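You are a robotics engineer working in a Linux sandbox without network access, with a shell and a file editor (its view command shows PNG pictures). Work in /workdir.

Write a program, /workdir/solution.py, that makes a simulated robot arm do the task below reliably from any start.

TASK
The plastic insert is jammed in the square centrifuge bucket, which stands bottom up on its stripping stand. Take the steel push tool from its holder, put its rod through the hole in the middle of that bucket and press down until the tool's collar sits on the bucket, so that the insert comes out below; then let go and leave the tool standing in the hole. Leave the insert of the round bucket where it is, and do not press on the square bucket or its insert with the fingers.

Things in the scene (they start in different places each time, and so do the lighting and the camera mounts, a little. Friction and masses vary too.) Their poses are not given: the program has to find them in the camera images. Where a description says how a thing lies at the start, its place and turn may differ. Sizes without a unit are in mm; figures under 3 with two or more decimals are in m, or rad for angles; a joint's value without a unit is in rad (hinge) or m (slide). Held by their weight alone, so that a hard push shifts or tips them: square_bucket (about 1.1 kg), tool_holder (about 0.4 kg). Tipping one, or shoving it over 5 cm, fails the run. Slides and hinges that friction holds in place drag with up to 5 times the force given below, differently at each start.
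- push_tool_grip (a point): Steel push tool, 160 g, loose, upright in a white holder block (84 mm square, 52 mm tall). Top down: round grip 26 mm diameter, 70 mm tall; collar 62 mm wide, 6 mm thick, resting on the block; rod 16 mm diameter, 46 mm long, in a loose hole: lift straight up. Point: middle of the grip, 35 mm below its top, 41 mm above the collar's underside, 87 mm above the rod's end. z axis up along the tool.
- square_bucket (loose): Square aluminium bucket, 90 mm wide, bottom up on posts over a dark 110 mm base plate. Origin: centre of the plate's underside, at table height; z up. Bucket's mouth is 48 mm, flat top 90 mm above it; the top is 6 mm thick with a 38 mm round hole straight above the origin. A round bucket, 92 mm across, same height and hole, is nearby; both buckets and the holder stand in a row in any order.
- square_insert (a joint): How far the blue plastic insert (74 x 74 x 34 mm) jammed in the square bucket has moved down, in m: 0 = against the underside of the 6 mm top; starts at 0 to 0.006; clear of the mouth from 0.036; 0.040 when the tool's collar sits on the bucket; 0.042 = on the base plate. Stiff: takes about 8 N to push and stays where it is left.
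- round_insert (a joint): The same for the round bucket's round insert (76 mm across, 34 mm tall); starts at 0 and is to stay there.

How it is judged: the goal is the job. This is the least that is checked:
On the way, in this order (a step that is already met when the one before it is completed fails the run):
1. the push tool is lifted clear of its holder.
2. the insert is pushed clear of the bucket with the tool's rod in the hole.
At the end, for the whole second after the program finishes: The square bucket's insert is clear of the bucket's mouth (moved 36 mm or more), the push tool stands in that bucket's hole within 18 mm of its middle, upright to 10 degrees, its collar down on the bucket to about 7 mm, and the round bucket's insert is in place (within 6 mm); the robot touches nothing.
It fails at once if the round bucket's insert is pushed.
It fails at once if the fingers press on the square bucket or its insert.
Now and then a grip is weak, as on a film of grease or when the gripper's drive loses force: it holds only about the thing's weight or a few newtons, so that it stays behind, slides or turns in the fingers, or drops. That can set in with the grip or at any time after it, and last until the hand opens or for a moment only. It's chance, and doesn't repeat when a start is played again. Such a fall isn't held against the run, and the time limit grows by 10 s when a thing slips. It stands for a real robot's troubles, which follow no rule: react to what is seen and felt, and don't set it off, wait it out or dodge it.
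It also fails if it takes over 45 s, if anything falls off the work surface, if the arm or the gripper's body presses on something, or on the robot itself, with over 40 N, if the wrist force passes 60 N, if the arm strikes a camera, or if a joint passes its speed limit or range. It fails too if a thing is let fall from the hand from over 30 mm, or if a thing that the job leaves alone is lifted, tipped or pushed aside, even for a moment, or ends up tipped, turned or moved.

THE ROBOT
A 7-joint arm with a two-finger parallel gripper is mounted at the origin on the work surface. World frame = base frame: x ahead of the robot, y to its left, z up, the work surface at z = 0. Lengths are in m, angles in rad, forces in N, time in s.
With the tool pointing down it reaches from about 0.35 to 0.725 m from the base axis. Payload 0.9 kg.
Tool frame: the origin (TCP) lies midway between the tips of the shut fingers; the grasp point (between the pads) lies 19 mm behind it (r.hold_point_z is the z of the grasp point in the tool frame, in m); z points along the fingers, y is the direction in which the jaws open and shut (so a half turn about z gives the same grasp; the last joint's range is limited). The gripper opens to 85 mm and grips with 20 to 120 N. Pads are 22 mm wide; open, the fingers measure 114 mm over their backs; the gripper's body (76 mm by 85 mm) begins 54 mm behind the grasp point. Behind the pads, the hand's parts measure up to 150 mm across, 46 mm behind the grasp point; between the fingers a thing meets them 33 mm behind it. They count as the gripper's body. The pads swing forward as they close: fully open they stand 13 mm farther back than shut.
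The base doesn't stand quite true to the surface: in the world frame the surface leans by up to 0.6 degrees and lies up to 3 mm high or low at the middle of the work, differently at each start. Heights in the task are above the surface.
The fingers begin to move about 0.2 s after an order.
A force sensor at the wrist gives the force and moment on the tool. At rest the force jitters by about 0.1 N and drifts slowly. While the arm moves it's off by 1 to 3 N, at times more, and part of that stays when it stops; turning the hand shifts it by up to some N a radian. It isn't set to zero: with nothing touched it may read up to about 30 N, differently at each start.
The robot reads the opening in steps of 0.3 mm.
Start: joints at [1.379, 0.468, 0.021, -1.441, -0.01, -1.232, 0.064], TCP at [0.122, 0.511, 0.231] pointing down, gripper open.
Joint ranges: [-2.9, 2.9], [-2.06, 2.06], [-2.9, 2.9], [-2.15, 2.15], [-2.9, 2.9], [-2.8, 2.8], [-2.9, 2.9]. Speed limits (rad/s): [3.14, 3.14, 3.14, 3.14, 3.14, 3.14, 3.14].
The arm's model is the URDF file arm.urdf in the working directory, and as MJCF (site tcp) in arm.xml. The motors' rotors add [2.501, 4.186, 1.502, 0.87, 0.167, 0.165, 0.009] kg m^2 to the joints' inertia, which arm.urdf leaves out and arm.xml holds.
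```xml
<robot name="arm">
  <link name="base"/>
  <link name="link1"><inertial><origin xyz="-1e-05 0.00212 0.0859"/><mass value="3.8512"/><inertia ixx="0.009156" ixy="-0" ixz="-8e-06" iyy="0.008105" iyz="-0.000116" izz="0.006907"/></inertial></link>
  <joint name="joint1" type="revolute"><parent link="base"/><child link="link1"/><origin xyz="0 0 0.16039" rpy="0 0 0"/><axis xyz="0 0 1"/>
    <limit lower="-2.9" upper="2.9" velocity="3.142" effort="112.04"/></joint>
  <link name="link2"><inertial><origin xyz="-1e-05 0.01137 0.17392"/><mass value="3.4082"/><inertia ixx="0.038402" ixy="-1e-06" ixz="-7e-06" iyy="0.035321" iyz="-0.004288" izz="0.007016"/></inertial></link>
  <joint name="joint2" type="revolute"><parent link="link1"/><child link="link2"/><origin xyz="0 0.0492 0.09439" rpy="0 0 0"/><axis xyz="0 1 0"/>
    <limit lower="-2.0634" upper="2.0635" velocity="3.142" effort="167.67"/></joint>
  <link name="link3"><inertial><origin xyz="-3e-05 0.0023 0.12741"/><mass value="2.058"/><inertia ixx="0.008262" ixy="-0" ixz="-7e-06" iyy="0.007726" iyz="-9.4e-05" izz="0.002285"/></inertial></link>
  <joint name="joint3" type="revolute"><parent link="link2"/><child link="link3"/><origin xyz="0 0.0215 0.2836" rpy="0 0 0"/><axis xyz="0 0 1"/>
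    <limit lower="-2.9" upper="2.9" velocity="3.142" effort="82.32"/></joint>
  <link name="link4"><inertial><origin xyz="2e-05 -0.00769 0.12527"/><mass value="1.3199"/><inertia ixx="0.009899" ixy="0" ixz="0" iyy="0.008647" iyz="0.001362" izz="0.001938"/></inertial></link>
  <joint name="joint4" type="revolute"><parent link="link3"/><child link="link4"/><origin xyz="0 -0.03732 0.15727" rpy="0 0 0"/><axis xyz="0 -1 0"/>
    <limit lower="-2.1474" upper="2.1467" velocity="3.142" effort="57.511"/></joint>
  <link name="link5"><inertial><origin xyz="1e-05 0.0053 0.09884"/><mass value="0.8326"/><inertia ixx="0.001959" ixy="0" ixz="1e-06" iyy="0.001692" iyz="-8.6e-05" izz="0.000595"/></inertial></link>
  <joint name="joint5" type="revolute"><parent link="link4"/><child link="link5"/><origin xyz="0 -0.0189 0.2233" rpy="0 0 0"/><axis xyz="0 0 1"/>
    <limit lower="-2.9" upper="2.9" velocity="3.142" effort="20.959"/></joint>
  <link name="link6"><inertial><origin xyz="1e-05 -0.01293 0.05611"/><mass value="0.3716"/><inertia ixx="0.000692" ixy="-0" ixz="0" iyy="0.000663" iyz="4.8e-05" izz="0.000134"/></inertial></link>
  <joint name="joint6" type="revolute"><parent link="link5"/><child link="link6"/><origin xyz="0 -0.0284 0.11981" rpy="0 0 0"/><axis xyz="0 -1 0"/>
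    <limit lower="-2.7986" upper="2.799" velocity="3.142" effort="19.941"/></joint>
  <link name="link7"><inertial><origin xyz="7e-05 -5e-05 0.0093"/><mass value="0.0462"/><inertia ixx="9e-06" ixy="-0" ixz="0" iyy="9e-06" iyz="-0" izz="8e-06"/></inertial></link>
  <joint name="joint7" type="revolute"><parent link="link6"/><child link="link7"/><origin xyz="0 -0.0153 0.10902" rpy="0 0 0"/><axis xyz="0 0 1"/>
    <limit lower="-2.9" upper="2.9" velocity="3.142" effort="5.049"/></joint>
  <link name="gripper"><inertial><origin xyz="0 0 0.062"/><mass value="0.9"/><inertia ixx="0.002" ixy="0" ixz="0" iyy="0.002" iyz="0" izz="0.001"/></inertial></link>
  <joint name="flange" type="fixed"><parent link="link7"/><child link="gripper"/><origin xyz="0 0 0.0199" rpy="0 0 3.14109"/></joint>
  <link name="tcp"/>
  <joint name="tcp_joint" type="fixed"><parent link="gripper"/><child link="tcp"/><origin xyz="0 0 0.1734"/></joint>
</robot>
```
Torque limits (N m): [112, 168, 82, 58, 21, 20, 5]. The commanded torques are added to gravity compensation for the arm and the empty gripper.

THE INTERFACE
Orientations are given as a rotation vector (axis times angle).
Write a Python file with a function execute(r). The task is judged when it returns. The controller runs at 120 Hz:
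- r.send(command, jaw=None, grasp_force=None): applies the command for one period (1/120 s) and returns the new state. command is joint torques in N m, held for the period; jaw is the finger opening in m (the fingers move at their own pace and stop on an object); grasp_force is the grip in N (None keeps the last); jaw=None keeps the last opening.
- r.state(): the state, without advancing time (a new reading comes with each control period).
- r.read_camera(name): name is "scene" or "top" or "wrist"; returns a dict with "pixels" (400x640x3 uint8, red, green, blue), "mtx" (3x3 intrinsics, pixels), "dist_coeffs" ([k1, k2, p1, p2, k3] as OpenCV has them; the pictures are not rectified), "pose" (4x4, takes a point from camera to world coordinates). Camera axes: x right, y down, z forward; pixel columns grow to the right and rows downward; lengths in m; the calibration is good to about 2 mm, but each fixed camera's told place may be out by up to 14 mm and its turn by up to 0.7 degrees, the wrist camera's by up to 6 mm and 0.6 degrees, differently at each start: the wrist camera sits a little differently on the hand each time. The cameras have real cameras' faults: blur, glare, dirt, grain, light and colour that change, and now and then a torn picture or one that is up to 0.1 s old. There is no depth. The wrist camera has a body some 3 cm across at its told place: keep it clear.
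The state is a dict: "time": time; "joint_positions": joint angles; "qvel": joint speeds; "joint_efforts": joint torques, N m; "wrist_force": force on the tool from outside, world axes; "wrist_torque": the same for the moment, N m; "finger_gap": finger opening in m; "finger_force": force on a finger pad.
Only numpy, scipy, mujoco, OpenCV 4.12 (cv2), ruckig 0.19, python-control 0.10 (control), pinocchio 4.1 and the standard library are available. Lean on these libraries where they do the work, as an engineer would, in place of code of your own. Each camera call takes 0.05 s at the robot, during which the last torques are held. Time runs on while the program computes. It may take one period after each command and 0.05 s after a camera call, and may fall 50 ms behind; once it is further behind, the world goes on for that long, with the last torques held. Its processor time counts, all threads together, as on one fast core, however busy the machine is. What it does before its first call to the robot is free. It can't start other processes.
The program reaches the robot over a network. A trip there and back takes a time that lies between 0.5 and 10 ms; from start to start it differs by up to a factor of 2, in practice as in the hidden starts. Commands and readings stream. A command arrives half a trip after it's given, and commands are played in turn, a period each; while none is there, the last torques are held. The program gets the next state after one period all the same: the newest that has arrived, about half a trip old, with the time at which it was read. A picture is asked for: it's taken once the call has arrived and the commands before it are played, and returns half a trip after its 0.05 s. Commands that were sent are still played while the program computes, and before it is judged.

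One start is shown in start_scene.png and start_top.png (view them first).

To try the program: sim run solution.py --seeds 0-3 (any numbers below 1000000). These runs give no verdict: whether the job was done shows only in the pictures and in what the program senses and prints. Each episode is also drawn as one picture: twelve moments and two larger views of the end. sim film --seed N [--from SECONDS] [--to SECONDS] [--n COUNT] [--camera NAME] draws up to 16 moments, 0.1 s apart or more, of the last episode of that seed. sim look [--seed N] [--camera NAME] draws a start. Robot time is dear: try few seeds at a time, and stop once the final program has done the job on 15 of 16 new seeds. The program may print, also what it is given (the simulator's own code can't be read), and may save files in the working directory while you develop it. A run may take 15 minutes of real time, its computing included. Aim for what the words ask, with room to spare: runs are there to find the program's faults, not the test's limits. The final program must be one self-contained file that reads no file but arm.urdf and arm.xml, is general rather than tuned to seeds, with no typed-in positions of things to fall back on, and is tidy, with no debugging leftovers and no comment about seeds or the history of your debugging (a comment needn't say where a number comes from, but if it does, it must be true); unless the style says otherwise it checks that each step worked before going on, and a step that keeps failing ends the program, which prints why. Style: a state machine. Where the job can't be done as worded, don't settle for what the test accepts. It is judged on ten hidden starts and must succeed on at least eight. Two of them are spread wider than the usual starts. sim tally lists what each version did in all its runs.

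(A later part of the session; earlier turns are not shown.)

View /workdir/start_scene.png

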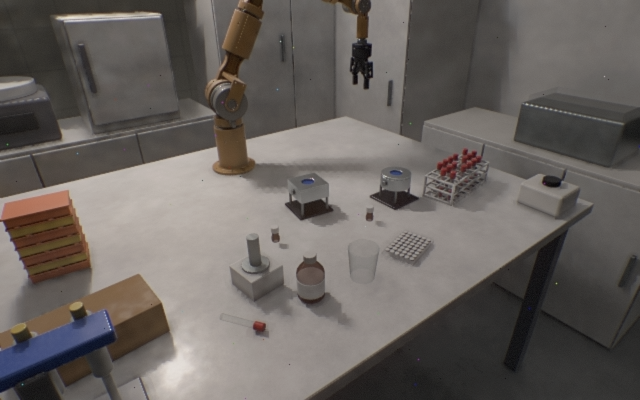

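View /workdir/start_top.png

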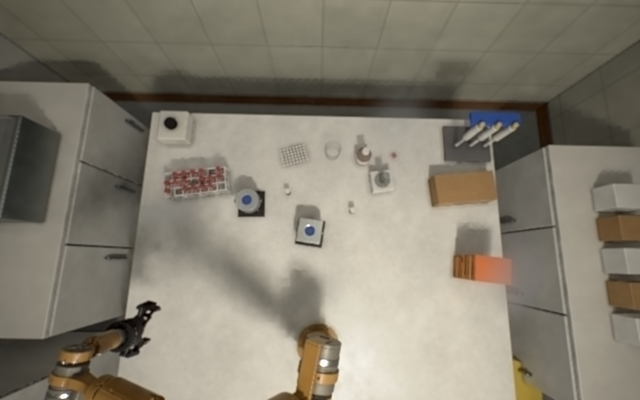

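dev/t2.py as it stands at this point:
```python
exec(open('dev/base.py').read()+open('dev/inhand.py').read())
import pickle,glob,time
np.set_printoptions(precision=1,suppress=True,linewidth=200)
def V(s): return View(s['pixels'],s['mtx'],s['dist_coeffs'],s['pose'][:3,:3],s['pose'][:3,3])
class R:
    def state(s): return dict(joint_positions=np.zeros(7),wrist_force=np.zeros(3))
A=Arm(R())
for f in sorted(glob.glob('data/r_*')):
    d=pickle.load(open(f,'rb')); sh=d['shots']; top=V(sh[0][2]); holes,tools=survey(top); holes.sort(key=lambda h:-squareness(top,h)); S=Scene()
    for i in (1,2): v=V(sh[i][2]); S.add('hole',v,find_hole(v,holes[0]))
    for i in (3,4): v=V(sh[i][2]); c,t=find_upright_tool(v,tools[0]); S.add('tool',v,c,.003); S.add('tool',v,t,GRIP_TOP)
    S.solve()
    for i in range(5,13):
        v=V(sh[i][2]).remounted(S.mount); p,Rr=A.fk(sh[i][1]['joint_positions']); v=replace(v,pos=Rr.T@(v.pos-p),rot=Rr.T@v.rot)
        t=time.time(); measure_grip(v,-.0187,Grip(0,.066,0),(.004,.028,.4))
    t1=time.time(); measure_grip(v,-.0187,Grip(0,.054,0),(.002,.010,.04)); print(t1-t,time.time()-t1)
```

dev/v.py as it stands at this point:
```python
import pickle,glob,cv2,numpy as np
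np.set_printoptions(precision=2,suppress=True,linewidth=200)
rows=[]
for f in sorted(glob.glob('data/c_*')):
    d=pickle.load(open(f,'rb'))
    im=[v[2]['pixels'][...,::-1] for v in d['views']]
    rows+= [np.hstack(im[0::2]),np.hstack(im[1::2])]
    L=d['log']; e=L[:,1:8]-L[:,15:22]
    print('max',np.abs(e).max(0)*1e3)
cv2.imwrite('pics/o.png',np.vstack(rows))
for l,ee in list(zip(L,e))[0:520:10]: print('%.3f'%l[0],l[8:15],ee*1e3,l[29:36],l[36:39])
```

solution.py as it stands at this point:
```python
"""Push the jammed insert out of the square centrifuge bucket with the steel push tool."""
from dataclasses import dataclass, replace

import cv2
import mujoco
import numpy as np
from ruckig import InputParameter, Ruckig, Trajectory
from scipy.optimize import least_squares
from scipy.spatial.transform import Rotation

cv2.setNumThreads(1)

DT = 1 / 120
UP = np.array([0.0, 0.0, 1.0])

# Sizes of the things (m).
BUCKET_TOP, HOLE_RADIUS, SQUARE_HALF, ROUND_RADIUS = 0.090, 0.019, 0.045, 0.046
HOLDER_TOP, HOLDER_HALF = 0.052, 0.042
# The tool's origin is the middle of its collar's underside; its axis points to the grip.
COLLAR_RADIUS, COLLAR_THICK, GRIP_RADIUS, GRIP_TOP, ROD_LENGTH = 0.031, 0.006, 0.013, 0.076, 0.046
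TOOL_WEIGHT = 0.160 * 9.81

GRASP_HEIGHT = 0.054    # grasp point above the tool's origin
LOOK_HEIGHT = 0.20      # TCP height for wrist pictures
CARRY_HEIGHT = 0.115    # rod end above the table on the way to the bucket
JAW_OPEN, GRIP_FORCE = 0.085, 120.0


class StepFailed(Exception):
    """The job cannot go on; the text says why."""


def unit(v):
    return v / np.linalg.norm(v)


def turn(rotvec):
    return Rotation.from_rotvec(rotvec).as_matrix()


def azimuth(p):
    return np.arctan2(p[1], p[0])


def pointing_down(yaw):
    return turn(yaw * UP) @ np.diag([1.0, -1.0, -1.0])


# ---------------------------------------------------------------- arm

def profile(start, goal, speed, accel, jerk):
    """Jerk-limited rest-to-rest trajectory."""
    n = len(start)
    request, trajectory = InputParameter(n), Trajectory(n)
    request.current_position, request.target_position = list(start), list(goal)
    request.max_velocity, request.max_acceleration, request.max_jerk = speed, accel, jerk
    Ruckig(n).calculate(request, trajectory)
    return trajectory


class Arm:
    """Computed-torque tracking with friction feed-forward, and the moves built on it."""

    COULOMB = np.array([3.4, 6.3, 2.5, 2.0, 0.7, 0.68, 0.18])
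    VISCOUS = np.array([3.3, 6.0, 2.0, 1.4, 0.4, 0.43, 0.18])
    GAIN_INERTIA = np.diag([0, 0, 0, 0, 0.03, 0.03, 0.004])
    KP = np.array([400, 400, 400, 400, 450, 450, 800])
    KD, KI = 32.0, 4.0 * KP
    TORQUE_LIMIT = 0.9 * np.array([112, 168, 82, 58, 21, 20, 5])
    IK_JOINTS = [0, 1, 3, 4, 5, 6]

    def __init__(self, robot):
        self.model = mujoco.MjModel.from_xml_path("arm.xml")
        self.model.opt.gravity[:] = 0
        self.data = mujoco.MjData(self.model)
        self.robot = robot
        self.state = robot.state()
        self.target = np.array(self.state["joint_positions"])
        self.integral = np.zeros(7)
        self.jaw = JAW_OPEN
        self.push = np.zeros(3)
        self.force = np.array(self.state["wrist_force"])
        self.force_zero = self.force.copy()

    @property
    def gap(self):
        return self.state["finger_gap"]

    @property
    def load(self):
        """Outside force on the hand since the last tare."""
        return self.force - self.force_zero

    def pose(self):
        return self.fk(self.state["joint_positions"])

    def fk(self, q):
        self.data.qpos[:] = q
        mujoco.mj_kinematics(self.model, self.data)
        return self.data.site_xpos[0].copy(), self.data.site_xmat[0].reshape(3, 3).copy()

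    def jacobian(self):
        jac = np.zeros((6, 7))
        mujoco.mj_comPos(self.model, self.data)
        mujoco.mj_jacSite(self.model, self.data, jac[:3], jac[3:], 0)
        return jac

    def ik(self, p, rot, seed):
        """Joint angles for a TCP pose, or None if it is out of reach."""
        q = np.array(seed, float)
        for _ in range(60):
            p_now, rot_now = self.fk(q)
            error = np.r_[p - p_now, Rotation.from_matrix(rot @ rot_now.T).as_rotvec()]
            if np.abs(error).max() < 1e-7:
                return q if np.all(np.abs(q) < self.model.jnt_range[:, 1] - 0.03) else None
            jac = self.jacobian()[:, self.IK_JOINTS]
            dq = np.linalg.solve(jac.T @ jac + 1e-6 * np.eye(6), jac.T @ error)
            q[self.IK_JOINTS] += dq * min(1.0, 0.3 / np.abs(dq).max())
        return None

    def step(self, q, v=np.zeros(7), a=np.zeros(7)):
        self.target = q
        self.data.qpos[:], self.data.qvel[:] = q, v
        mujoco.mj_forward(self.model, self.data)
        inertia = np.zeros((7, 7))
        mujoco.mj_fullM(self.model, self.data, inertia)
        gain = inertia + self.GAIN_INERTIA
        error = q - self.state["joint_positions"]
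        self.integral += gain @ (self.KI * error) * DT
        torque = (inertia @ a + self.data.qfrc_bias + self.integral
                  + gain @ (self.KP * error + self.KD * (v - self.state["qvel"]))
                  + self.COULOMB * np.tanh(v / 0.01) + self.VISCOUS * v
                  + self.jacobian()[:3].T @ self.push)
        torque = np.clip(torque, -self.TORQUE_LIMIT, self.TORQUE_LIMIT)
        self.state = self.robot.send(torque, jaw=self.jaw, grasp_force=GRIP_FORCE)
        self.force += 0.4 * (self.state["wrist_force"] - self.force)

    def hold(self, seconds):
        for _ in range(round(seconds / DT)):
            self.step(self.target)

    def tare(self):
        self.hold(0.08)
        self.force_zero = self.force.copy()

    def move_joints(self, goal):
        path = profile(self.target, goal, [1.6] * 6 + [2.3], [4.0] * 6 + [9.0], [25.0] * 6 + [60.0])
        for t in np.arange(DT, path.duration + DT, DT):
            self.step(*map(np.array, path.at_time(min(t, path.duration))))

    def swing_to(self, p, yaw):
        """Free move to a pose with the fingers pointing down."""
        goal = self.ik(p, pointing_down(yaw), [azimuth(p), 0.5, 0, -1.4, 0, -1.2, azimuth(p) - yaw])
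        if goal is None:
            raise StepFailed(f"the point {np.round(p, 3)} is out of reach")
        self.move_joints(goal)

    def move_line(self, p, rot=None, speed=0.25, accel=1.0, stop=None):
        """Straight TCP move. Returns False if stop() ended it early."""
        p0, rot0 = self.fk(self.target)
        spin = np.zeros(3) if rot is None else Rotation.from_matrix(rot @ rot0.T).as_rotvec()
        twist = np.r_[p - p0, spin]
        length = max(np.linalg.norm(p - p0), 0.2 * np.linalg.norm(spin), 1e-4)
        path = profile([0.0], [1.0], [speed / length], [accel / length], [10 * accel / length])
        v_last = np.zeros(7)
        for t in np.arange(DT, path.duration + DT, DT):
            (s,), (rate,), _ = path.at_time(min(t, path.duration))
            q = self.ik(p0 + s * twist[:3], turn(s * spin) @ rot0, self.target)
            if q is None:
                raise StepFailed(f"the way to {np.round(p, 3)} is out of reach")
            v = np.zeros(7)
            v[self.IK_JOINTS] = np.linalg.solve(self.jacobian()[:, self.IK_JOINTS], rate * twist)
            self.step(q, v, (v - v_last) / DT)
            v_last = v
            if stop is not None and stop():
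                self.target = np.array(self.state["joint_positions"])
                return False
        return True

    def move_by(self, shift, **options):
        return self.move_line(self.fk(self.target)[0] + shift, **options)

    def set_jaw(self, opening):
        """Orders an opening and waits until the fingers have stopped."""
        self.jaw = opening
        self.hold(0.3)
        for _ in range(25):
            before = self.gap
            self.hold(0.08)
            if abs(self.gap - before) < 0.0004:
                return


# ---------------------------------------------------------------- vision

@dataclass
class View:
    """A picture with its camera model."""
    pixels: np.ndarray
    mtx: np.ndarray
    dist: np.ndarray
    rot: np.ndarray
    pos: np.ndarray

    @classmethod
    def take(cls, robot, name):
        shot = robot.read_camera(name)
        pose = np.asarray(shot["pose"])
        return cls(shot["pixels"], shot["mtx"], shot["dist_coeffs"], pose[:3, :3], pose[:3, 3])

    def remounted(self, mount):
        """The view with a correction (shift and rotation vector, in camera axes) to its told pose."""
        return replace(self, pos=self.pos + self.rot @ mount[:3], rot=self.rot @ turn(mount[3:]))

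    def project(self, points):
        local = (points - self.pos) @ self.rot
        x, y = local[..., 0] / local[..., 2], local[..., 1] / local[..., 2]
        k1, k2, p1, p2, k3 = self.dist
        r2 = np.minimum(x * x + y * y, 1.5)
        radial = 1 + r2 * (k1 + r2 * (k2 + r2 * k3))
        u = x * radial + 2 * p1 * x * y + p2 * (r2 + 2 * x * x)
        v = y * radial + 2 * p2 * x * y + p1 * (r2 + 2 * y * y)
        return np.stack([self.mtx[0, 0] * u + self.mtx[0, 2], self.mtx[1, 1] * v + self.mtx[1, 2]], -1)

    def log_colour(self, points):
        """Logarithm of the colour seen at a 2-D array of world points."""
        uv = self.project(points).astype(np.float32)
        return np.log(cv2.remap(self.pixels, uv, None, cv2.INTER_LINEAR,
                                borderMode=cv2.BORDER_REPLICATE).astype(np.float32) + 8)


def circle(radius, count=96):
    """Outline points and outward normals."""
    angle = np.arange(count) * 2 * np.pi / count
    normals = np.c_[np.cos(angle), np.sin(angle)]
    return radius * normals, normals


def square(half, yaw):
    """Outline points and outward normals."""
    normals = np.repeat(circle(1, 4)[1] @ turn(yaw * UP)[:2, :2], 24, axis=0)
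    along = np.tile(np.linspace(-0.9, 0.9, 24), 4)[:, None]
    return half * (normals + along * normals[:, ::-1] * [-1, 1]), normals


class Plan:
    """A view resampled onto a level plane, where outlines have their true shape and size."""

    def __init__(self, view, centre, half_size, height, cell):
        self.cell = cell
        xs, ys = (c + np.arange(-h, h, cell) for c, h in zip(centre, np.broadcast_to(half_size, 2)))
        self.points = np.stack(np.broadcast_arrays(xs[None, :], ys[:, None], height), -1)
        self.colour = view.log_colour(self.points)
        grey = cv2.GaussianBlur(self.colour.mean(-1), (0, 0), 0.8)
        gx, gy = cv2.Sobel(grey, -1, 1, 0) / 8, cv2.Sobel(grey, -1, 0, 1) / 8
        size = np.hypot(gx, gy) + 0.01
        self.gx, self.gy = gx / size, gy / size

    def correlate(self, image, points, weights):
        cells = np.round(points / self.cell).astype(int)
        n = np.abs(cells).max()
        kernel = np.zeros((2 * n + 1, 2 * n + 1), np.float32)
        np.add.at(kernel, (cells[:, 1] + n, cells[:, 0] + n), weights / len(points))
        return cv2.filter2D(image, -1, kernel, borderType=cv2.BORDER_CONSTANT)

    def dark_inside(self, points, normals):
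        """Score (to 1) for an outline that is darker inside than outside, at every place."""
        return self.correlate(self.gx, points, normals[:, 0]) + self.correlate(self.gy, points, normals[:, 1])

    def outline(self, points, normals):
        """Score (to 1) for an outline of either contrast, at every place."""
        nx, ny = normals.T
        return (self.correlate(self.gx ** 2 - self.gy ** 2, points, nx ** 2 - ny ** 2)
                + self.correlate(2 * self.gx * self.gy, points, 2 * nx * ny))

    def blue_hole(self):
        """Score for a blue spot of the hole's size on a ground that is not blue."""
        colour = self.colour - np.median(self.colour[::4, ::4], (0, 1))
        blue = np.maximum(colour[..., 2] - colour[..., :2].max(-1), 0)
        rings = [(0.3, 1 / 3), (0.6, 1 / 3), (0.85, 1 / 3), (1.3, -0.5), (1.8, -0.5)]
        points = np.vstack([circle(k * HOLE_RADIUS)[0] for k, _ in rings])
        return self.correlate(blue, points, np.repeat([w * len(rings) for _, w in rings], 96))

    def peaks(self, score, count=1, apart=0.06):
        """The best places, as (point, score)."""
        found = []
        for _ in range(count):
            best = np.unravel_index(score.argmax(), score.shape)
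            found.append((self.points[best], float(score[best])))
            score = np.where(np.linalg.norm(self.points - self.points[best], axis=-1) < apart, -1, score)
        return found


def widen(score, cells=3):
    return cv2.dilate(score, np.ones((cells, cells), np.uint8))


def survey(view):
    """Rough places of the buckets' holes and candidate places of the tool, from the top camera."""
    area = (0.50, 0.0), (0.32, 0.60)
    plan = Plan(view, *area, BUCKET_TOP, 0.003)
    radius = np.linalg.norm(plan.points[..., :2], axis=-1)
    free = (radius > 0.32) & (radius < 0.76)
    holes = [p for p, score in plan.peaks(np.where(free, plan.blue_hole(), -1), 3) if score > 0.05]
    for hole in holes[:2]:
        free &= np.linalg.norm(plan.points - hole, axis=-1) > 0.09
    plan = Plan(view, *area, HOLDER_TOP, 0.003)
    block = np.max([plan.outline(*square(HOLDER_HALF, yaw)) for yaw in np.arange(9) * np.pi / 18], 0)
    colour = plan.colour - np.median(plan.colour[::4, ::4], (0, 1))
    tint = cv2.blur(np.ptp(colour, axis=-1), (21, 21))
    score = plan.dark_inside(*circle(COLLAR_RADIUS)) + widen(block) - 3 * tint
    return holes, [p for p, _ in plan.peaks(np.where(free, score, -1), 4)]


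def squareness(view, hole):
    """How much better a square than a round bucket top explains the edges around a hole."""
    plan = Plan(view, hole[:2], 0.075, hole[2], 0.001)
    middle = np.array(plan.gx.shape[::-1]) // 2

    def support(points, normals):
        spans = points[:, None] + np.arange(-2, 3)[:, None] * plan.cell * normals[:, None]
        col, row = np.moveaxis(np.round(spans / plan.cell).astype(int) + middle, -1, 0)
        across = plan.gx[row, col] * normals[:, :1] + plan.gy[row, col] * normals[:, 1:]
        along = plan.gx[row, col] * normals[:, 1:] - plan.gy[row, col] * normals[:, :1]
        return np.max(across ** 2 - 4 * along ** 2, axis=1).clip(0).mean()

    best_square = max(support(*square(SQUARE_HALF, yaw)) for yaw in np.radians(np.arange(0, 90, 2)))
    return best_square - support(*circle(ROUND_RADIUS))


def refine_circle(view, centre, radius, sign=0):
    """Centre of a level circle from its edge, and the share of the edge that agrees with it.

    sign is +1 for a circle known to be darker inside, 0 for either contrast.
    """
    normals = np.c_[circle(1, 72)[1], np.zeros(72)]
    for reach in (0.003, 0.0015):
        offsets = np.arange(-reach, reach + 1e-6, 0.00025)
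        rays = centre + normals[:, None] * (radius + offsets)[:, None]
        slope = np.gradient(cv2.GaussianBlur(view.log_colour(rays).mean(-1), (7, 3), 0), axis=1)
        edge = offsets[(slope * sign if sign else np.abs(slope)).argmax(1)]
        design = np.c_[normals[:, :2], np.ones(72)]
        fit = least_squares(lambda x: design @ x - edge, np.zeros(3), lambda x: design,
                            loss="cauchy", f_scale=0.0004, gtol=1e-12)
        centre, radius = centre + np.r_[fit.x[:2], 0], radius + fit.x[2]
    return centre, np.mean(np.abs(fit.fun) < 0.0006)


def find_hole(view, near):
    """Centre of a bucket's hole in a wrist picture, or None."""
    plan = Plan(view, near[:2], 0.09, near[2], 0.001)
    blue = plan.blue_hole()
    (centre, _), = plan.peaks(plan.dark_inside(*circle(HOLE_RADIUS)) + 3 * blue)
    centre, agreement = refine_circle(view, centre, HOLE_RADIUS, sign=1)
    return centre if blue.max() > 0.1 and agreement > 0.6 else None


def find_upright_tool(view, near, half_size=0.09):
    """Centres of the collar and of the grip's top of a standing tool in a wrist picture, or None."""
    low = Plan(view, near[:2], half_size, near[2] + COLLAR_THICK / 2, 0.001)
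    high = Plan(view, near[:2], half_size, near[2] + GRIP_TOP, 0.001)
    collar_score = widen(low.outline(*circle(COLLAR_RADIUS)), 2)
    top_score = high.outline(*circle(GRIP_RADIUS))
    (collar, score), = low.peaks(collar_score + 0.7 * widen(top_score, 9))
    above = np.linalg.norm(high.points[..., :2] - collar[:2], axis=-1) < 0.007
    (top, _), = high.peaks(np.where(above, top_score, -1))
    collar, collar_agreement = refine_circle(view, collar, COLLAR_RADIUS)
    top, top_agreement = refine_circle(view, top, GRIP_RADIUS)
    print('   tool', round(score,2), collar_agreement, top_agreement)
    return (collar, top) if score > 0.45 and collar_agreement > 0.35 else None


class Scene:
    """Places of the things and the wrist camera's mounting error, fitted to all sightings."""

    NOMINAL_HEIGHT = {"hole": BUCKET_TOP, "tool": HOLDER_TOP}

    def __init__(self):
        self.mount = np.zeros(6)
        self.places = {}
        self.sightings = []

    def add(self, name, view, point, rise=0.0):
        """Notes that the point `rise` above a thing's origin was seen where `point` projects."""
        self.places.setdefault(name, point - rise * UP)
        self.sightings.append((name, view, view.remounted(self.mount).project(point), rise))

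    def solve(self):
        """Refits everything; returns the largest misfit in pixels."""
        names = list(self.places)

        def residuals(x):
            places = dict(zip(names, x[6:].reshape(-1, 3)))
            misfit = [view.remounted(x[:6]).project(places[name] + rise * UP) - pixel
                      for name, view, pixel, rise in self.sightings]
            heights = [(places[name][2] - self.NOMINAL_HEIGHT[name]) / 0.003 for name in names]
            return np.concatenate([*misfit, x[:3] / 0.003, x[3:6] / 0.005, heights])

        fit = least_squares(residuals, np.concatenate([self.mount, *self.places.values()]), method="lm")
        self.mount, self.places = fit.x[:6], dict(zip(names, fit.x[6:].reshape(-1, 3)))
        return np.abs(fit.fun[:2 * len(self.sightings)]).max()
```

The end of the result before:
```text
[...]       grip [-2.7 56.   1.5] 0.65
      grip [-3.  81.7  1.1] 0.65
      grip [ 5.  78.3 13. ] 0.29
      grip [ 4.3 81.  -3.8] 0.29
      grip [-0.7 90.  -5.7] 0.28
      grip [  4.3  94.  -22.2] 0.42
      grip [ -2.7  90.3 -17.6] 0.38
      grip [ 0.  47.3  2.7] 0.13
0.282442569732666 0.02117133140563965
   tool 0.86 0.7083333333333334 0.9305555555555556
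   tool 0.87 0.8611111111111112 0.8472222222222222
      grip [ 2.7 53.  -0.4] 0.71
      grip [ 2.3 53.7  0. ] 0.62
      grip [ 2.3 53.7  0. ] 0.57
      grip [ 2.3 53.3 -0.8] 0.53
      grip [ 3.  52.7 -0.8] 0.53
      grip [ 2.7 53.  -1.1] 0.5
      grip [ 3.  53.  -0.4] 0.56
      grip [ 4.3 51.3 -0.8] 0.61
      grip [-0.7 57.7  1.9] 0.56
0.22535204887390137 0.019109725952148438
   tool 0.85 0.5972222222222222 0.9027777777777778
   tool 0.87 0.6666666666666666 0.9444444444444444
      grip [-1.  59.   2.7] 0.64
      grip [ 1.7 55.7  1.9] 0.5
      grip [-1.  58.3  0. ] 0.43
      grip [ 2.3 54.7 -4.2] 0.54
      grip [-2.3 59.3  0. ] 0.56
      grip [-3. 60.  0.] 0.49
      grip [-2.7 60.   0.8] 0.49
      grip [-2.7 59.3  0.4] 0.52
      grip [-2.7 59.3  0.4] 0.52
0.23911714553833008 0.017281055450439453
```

```bash
cd /workdir; python - <<'E'
s=open('dev/base.py').read()
s=s.replace("""    print('   tool', round(score,2), collar_agreement, top_agreement)
    return (collar, top) if score > 0.45 and collar_agreement > 0.35 else None""",
"""    return (collar, top) if score > 0.5 and collar_agreement > 0.35 and top_agreement > 0.5 else None""")
s=s.replace("TOOL_WEIGHT = 0.160 * 9.81\n","")
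s=s.replace("CARRY_HEIGHT = 0.115 ","CARRY_HEIGHT = 0.130 ")
s=s.replace("from dataclasses import dataclass, replace\n","from dataclasses import dataclass, replace\nfrom enum import Enum, auto\n")
s=s.replace("from ruckig import InputParameter","from ruckig import ControlInterface, InputParameter")
s=s.replace("JAW_OPEN, GRIP_FORCE = 0.085, 120.0\n","""JAW_OPEN, JAW_LOOSE, GRIP_FORCE = 0.085, 0.050, 120.0
PRESS_SPEED = 0.02
PRESS_LIMIT = 49.0      # N: above the stiffest insert (5 x 8 N), below the wrist's 60 N
SEAT_FORCE = 12.0       # N over the insert's drag that shows the collar has landed
SLIP = 0.003            # movement in the fingers that counts as a slip
MAX_VISITS = 5          # a state that is needed more often than this keeps failing
""")
a=s.index("def profile"); b=s.index("class Arm")
s=s[:a]+'''def profile(start, goal, speed, accel, jerk):
    """Jerk-limited rest-to-rest trajectory."""
    n = len(start)
    request, trajectory = InputParameter(n), Trajectory(n)
    request.current_position, request.target_position = list(start), list(goal)
    request.max_velocity, request.max_acceleration, request.max_jerk = speed, accel, jerk
    Ruckig(n).calculate(request, trajectory)
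    return trajectory


def braking(position, velocity, acceleration, accel, jerk):
    """Jerk-limited stop of one coordinate."""
    request, trajectory = InputParameter(1), Trajectory(1)
    request.control_interface = ControlInterface.Velocity
    request.current_position, request.current_velocity = position, velocity
    request.current_acceleration = acceleration
    request.max_acceleration, request.max_jerk = [accel], [jerk]
    Ruckig(1).calculate(request, trajectory)
    return trajectory


'''+s[b:]
a=s.index("    def move_line"); b=s.index("    def move_by")
s=s[:a]+'''    def move_line(self, p, rot=None, speed=0.25, accel=1.0, stop=None):
        """Straight TCP move. Returns False if stop() ended it early."""
        p0, rot0 = self.fk(self.target)
        spin = np.zeros(3) if rot is None else Rotation.from_matrix(rot @ rot0.T).as_rotvec()
        twist = np.r_[p - p0, spin]
        length = max(np.linalg.norm(p - p0), 0.2 * np.linalg.norm(spin), 1e-4)
        path = profile([0.0], [1.0], [speed / length], [accel / length], [10 * accel / length])
        v_last, stopped, t = np.zeros(7), False, 0.0
        while t < path.duration:
            t = min(t + DT, path.duration)
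            (s,), (rate,), _ = path.at_time(t)
            q = self.ik(p0 + s * twist[:3], turn(s * spin) @ rot0, self.target)
            if q is None:
                raise StepFailed(f"the way to {np.round(p, 3)} is out of reach")
            v = np.zeros(7)
            v[self.IK_JOINTS] = np.linalg.solve(self.jacobian()[:, self.IK_JOINTS], rate * twist)
            self.step(q, v, np.clip((v - v_last) / DT, -12, 12))
            v_last, before = v, self.time
            if stop is not None and not stopped and stop():
                if rate * length < 0.04:
                    self.relax()
                    return False
                path, stopped, t = braking(*path.at_time(t), 3 / length, 60 / length), True, 0.0
            else:
                t = min(t + self.time - before, max(t, path.duration - DT))  # pictures take time
        return not stopped

    def relax(self):
        """Stops pushing and stays where the arm is."""
        self.target = np.array(self.state["joint_positions"])
        self.push = np.zeros(3)

    def picture(self, camera):
        view = View.take(self.robot, camera)
        self.state = self.robot.state()
        return view

'''+s[b:]
s=s.replace('''    @property
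    def gap(self):''','''    @property
    def time(self):
        return self.state["time"]

    @property
    def gap(self):''')
s+='''

class HeldTool:
    """Tracks the tool between the pads, which leave it free to slide and to tilt about the hand's y axis.

    height is that of the grasp point above the tool's origin, along the tool.
    """

    # Radius, height on the tool and angles (0 faces the camera) of the edges the wrist camera sees.
    ARCS = [(COLLAR_RADIUS, COLLAR_THICK, np.linspace(-1.6, 1.6, 24)),
            (COLLAR_RADIUS, 0.0, np.linspace(-1.2, 1.2, 16)),
            (GRIP_RADIUS, GRIP_TOP, np.linspace(-3.25, 3.25, 28))]
    STEPS = np.array([0.0007, 0.0007, 0.001, 0.015])

    def __init__(self, view, hand_pose, grasp_z, height):
        """Starts from a view of the tool just gripped, upright and at a known height."""
        p, rot = hand_pose
        self.eye = dict(pos=rot.T @ (view.pos - p), rot=rot.T @ view.rot)
        self.grasp_z, self.height, self.tilt = grasp_z, height, 0.0
        fit = self.search(view, [0.005, 0.004, 0, 0])
        self.seen = fit is not None
        if self.seen:
            self.eye["pos"] -= [fit[0], fit[1], 0]

    def frame(self, height, tilt):
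        """The tool's origin and its sideways and axial unit vectors in hand coordinates."""
        side = np.cos(tilt) * np.array([1, 0, 0]) - np.sin(tilt) * UP
        axis = -np.sin(tilt) * np.array([1, 0, 0]) - np.cos(tilt) * UP
        return self.grasp_z * UP - height * axis, side, axis

    def origin(self, hand_pose):
        p, rot = hand_pose
        return p + rot @ self.frame(self.height, self.tilt)[0]

    def hand_pose(self, origin, yaw):
        """The hand pose that holds the tool upright with its origin at a given place."""
        rot = pointing_down(yaw) @ turn([0, -self.tilt, 0])
        return origin - rot @ self.frame(self.height, self.tilt)[0], rot

    def update(self, view, slide=0.04, swing=0.5):
        """Measures height and tilt anew. Returns False if the tool is not seen."""
        fit = self.search(view, [0, 0, slide, swing])
        if fit is not None:
            self.height, self.tilt = fit[2:]
        return fit is not None

    def search(self, view, spread):
        """Best (x shift, y shift, height, tilt) within a spread about the last fit, or None."""
        view = replace(view, **self.eye)
        grey = cv2.GaussianBlur(np.log(cv2.cvtColor(view.pixels, cv2.COLOR_RGB2GRAY) + np.float32(8)), (0, 0), 1.3)
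        gx, gy = cv2.Sobel(grey, -1, 1, 0) / 8, cv2.Sobel(grey, -1, 0, 1) / 8
        size = cv2.magnitude(gx, gy) + 0.008
        field = cv2.merge([gx / size, gy / size])
        best, spread = np.array([0, 0, self.height, self.tilt]), np.array(spread)
        for step in (self.STEPS, self.STEPS / 3):
            axes = [b + d * np.arange(-round(s / d), round(s / d) + 1) for b, s, d in zip(best, spread, step)]
            params = np.stack(np.meshgrid(*axes), -1).reshape(-1, 4)
            score = self.edge_scores(view, field, params)
            best, spread = params[score.argmax()], step * (spread > 0)
        return best if score.max() > 0.3 else None

    def edge_scores(self, view, field, params):
        origin, side, axis = self.frame(params[:, None, 2:3], params[:, None, 3:])
        origin[:, 0, :2] += params[:, :2]
        agreement = []
        for radius, rise, angle in self.ARCS:
            rim = np.cos(angle)[:, None] * side + np.sin(angle)[:, None] * [0, 1, 0]
            uv = view.project(origin + rise * axis + radius * rim).astype(np.float32)
            tx, ty = np.moveaxis(uv[:, 2:] - uv[:, :-2], -1, 0)
            ex, ey = np.moveaxis(cv2.remap(field, uv[:, 1:-1], None, cv2.INTER_LINEAR), -1, 0)
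            agreement.append(((ex * ty - ey * tx) ** 2 - (ex * tx + ey * ty) ** 2) / (tx ** 2 + ty ** 2))
        return np.hstack(agreement).mean(1)
'''
open('dev/base2.py','w').write(s)
E
cat > dev/t2.py <<'E'
exec(open('dev/base2.py').read())
import pickle,glob,time
np.set_printoptions(precision=1,suppress=True,linewidth=200)
def V(s): return View(s['pixels'],s['mtx'],s['dist_coeffs'],s['pose'][:3,:3],s['pose'][:3,3])
class R:
    def state(s): return dict(joint_positions=np.zeros(7),wrist_force=np.zeros(3))
A=Arm(R())
for f in sorted(glob.glob('data/r_*')):
    d=pickle.load(open(f,'rb')); sh=d['shots']; top=V(sh[0][2]); holes,tools=survey(top); holes.sort(key=lambda h:-squareness(top,h)); S=Scene()
    for i in (1,2): v=V(sh[i][2]); S.add('hole',v,find_hole(v,holes[0]))
    for i in (3,4): v=V(sh[i][2]); c,t=find_upright_tool(v,tools[0]); S.add('tool',v,c,.003); S.add('tool',v,t,GRIP_TOP)
    S.solve(); v=V(sh[6][2]).remounted(S.mount);hp=A.fk(sh[6][1]['joint_positions'])
    H=HeldTool(v,hp,-.0187,.055); print(H.seen,(H.eye['pos']-hp[1].T@(v.pos-hp[0]))*1e3,end=' | ')
    for i in range(7,12):
        t=time.time(); H.height,H.tilt=.055,0; ok=H.update(V(sh[i][2])); print(ok,'%.1f %.1f'%(H.height*1e3,H.tilt*57.3),end='; ')
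    t1=time.time(); H.update(v,.012,.03); print('%.3f %.3f'%(t1-t,time.time()-t1))
    L=d['log']; z=np.array([A.fk(q)[0][2] for q in L[:,1:8]]); k=(L[:,0]>sh[10][1]['time']+1.1)&(L[:,0]<sh[10][1]['time']+1.8); print('   drag',np.median(L[k,10])-sh[10][1]['wrist_force'][2])
E
python dev/t2.py
```

```text
True [-1.9  0.   0. ] | True 56.7 3.7; True 55.7 -2.3; True 55.7 -2.3; True 56.0 -2.0; True 55.3 0.9; 0.064 0.008
   drag 11.198347253240463
True [-1.2 -0.2  0. ] | True 53.7 -2.0; True 54.0 -1.4; True 54.0 -1.7; True 53.7 -2.0; True 56.7 -5.4; 0.050 0.004
   drag 10.60311969735606
True [ 0.  -0.2  0. ] | True 56.0 1.1; True 55.3 0.3; True 55.3 -0.9; True 55.3 -0.9; True 55.3 -0.9; 0.041 0.004
   drag 11.323061567049205
True [1.6 0.  0. ] | True 79.0 6.0; False 55.0 0.0; False 55.0 0.0; False 55.0 0.0; True 86.0 -18.3; 0.048 0.005
   drag -0.051657115992706615
True [-1.9  0.7  0. ] | True 54.3 -0.9; True 54.7 -0.6; True 54.7 0.0; True 54.7 -0.3; True 54.3 0.3; 0.047 0.004
   drag 10.98792701700707
True [-1.9  1.6  0. ] | True 57.0 3.4; True 66.7 -6.0; True 51.3 -4.3; True 51.3 -4.3; True 56.0 3.2; 0.055 0.009
   drag 11.036104554402364
```

```bash
cd /workdir; cat > dev/t3.py <<'E'
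exec(open('dev/t2.py').read().split('for f in')[0])
rows=[]
for f in np.array(sorted(glob.glob('data/r_*')))[[0,1,5]]:
    d=pickle.load(open(f,'rb')); sh=d['shots']; top=V(sh[0][2]); holes,tools=survey(top); holes.sort(key=lambda h:-squareness(top,h)); S=Scene()
    for i in (1,2): v=V(sh[i][2]); S.add('hole',v,find_hole(v,holes[0]))
    for i in (3,4): v=V(sh[i][2]); c,t=find_upright_tool(v,tools[0]); S.add('tool',v,c,.003); S.add('tool',v,t,GRIP_TOP)
    S.solve(); v=V(sh[6][2]).remounted(S.mount);hp=A.fk(sh[6][1]['joint_positions'])
    H=HeldTool(v,hp,-.0187,.055); r=[]
    for i in (6,7,8,11):
        w=replace(V(sh[i][2]),**H.eye); im=cv2.resize(((w.pixels[150:370,250:400,::-1]/255)**.7*255).astype(np.uint8),None,fx=3,fy=3,interpolation=cv2.INTER_CUBIC)
        o,sd,ax=H.frame(.055,0)
        for rad,rise,an in H.ARCS:
            for u in w.project(o+rise*ax+rad*(np.cos(an)[:,None]*sd+np.sin(an)[:,None]*[0,1,0])): cv2.circle(im,tuple(((u-[250,150])*3+1).astype(int).tolist()),1,(0,0,255),-1)
        r.append(im)
    rows.append(np.hstack(r))
cv2.imwrite('pics/o.png',np.vstack(rows))
E
python dev/t3.py
```

View /workdir/pics/o.png

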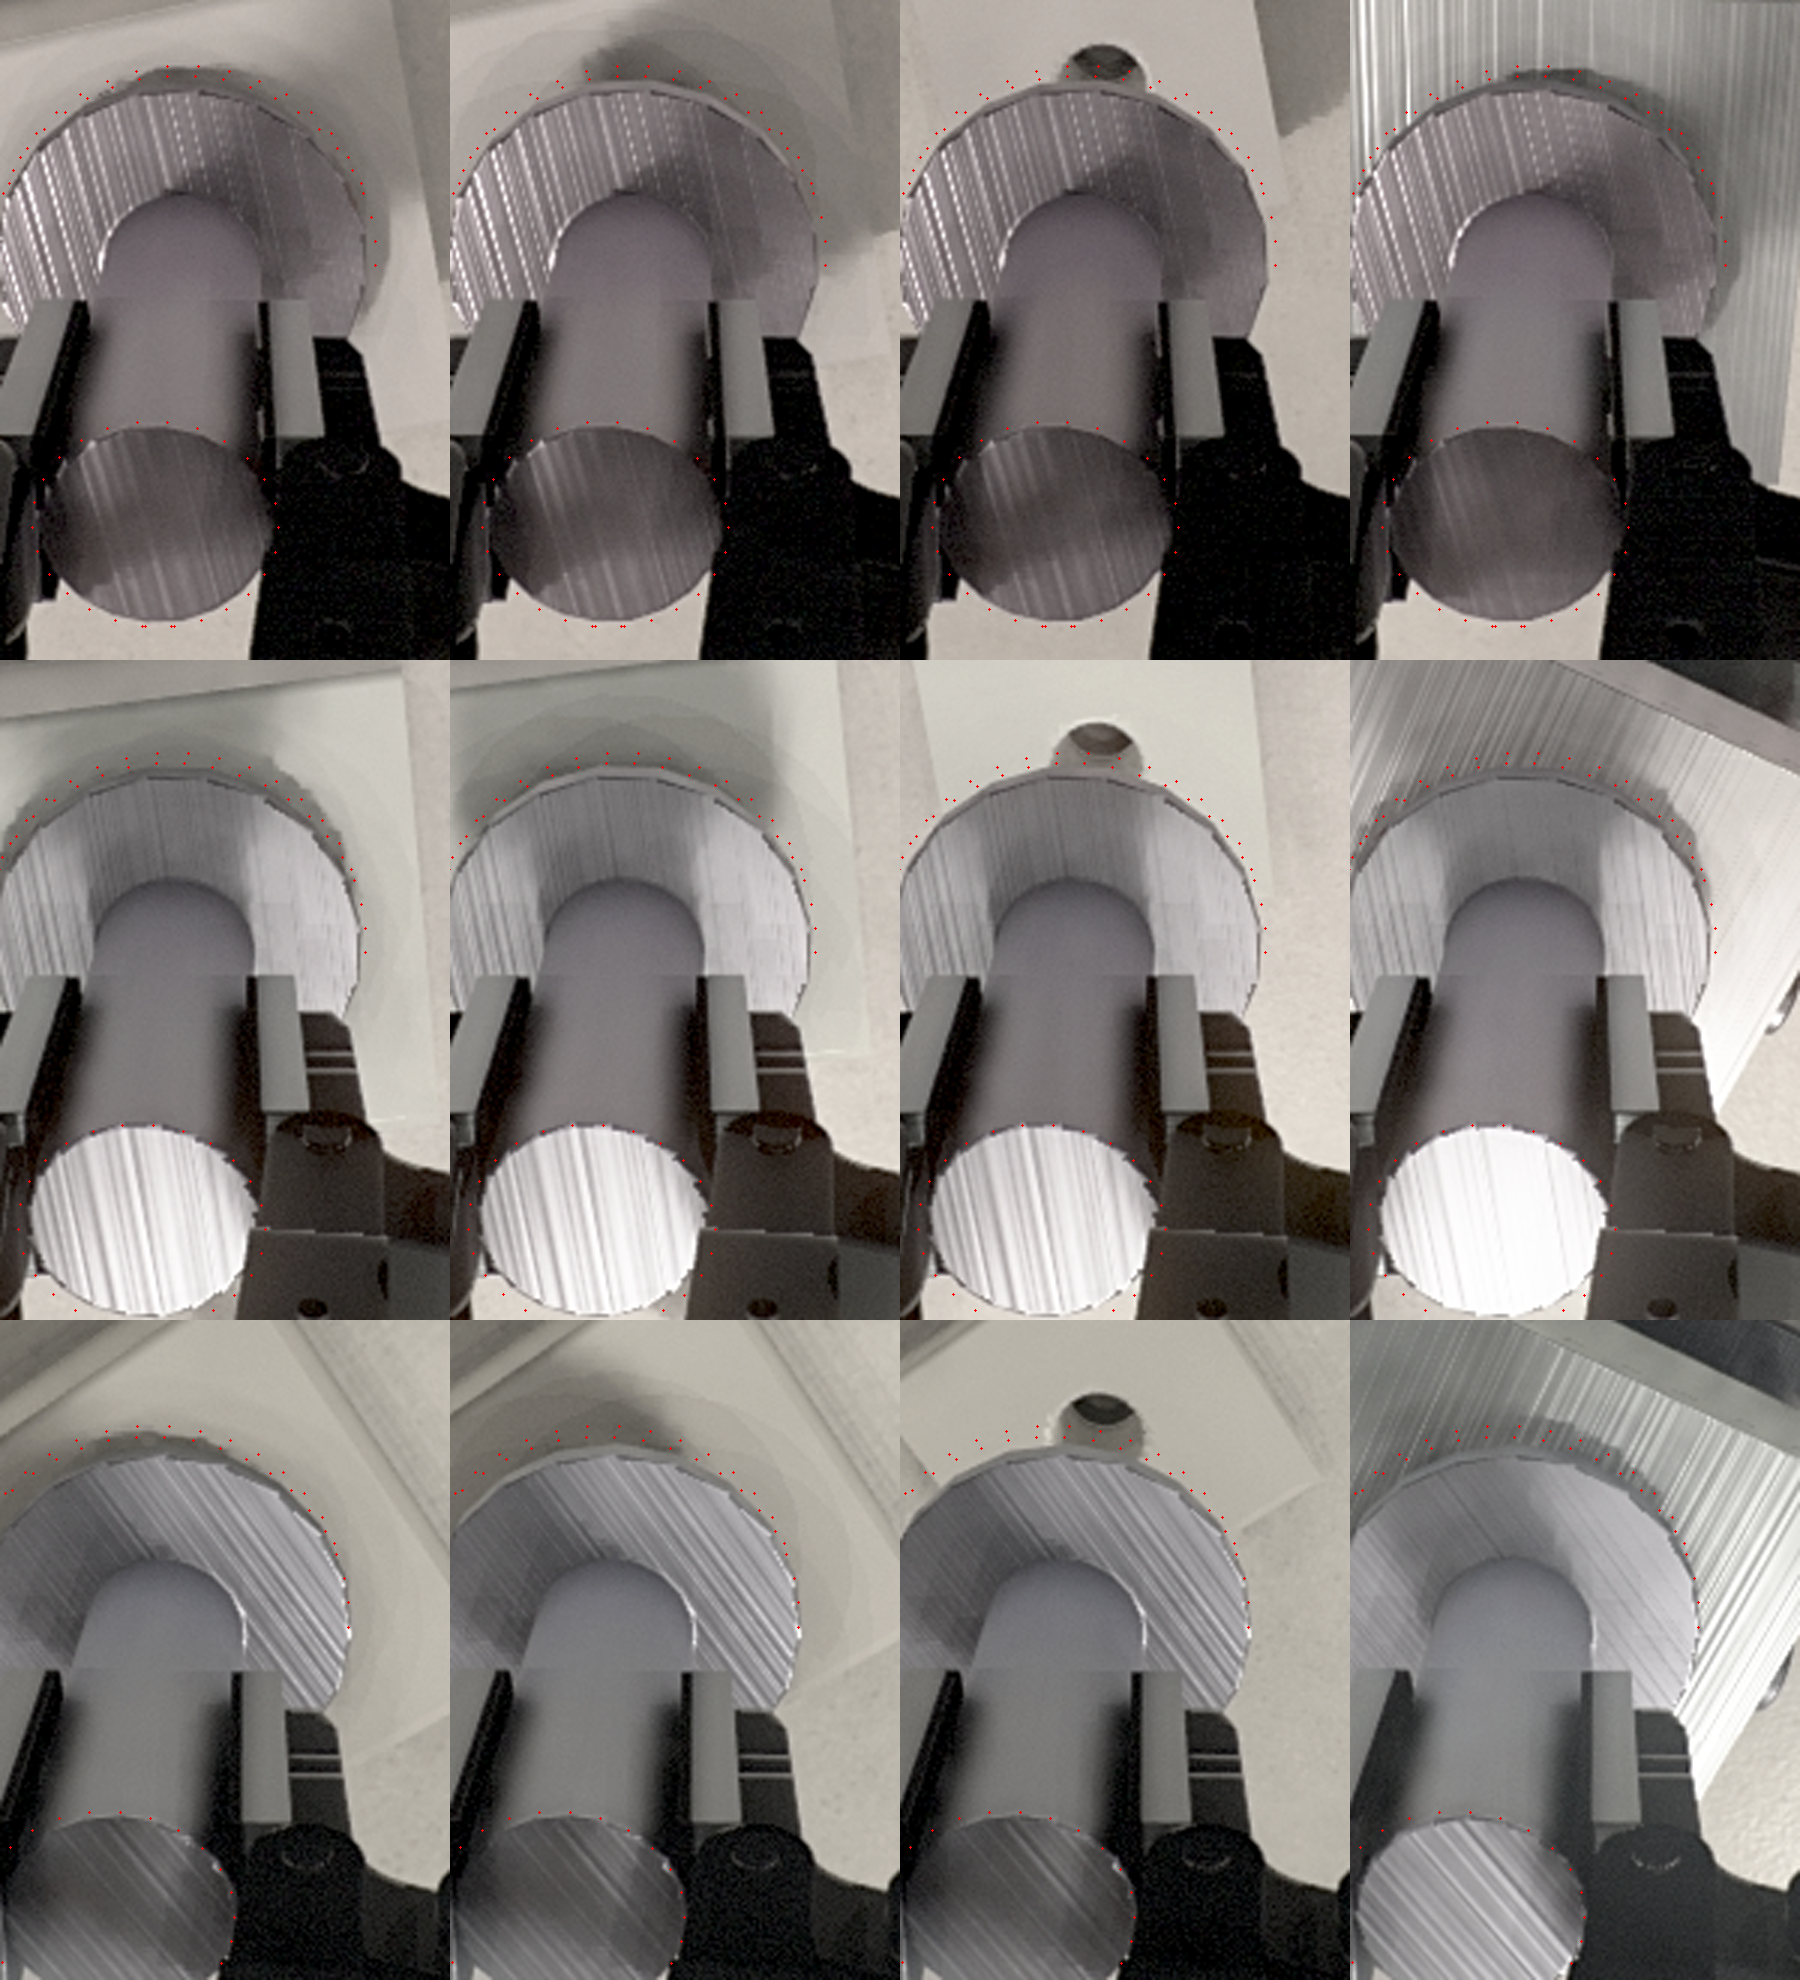

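```bash
cd /workdir; cat > dev/t4.py <<'E'
src=open('dev/base2.py').read().replace("    return centre, np.mean(","    RR.append(radius)\n    return centre, np.mean(")
RR=[]
exec(src+open('dev/t2.py').read().split('\n',1)[1].split('for f in')[0])
D=[]
for f in sorted(glob.glob('data/r_*')):
    d=pickle.load(open(f,'rb')); sh=d['shots']; top=V(sh[0][2]); holes,tools=survey(top); holes.sort(key=lambda h:-squareness(top,h)); S=Scene(); RR.clear()
    for i in (1,2): v=V(sh[i][2]); S.add('hole',v,find_hole(v,holes[0]))
    for i in (3,4): v=V(sh[i][2]); c,t=find_upright_tool(v,tools[0]); S.add('tool',v,c,.003); S.add('tool',v,t,GRIP_TOP)
    S.solve(); print(np.array(RR)*1e3); D.append((sh,S))
for rc,rg in ((.031,.013),(.0303,.0127),(.030,.0125)):
  HeldTool.ARCS=[(rc, COLLAR_THICK, np.linspace(-1.6, 1.6, 32)),(rg, COLLAR_THICK, np.linspace(-1.5, 1.5, 16)),(rg, GRIP_TOP, np.linspace(-3.25, 3.25, 32))]
  print(rc,rg)
  for sh,S in D:
    v=V(sh[6][2]).remounted(S.mount);hp=A.fk(sh[6][1]['joint_positions'])
    H=HeldTool(v,hp,-.0187,.055); print(H.seen,(H.eye['pos']-hp[1].T@(v.pos-hp[0]))*1e3,end=' | ')
    for i in range(7,12):
        H.height,H.tilt=.055,0; ok=H.update(V(sh[i][2])); print(ok,'%.1f %.1f'%(H.height*1e3,H.tilt*57.3),end='; ')
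    print()
E
python dev/t4.py
```

```text
[18.7 18.5 30.2 11.8 30.5 12. ]
[19.  19.  30.8 12.4 32.2 12.3]
[19.  18.8 31.  12.5 31.1 12.3]
[19.8 19.7 31.1 12.8 30.8 12.5]
[19.2 19.2 31.4 12.7 31.5 12.7]
[19.  19.1 30.7 12.5 30.8 12.5]
0.031 0.013
True [-2.3  1.2  0. ] | True 53.0 -2.6; True 53.0 -2.6; True 54.3 -1.1; True 53.3 -2.0; True 53.0 -2.0; 
True [-1.2 -0.5  0. ] | True 54.7 -0.3; True 57.7 -1.7; True 57.7 -1.7; True 57.7 -1.7; True 55.0 0.3; 
True [-0.9 -0.2  0. ] | True 54.7 0.9; True 54.7 0.3; True 54.3 0.3; True 54.3 0.3; True 55.7 -2.0; 
True [ 1.6 -0.2  0. ] | True 79.7 0.3; False 55.0 0.0; False 55.0 0.0; False 55.0 0.0; False 55.0 0.0; 
True [-1.9  0.7  0. ] | True 54.7 0.3; True 54.7 -0.3; True 55.0 0.0; True 55.0 0.0; True 55.0 0.3; 
True [-2.3  2.1  0. ] | True 54.7 -1.4; True 66.7 -6.3; True 66.0 -6.0; True 66.3 -6.3; True 55.0 3.2; 
0.0303 0.0127
True [-2.1  0.   0. ] | True 54.7 0.0; True 54.7 -0.3; True 54.3 -0.6; True 54.3 -0.3; True 44.3 3.7; 
True [-1.4  0.7  0. ] | True 56.7 -0.6; True 56.7 -1.4; True 56.3 0.3; True 56.3 -1.7; True 52.3 -2.3; 
True [-0.5  0.2  0. ] | True 55.0 0.0; True 55.0 0.3; True 54.7 0.6; True 54.7 -0.6; True 54.7 -0.6; 
True [ 1.6 -0.2  0. ] | True 79.3 1.7; False 55.0 0.0; False 55.0 0.0; False 55.0 0.0; False 55.0 0.0; 
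True [-1.6  0.9  0. ] | True 55.0 0.3; True 55.3 0.3; True 54.3 1.7; True 55.3 0.6; True 55.0 -0.3; 
True [-2.6  1.9  0. ] | True 54.3 -1.4; True 53.0 -4.6; True 49.7 -2.6; True 49.7 -2.9; True 50.0 -2.6; 
0.03 0.0125
True [-2.3  0.2  0. ] | True 54.3 0.3; True 54.7 0.0; True 53.7 -0.9; True 54.0 -0.3; True 44.0 4.3; 
True [-1.6  0.7  0. ] | True 55.3 0.3; True 56.0 -1.1; True 55.7 -2.0; True 56.0 -1.4; True 56.0 0.0; 
True [-0.7  0.2  0. ] | True 54.7 0.0; True 55.0 0.3; True 54.0 -0.3; True 54.0 -0.3; True 54.7 -0.3; 
True [-0.2 -0.7  0. ] | True 76.7 1.1; False 55.0 0.0; False 55.0 0.0; False 55.0 0.0; False 55.0 0.0; 
True [-1.6  0.   0. ] | True 54.3 2.3; True 54.0 1.7; True 54.0 1.7; True 54.0 1.4; True 54.3 2.6; 
True [-2.3  1.4  0. ] | True 54.7 -1.1; True 54.7 -2.6; True 51.3 -2.9; True 50.7 -2.6; True 54.7 -1.7;
```

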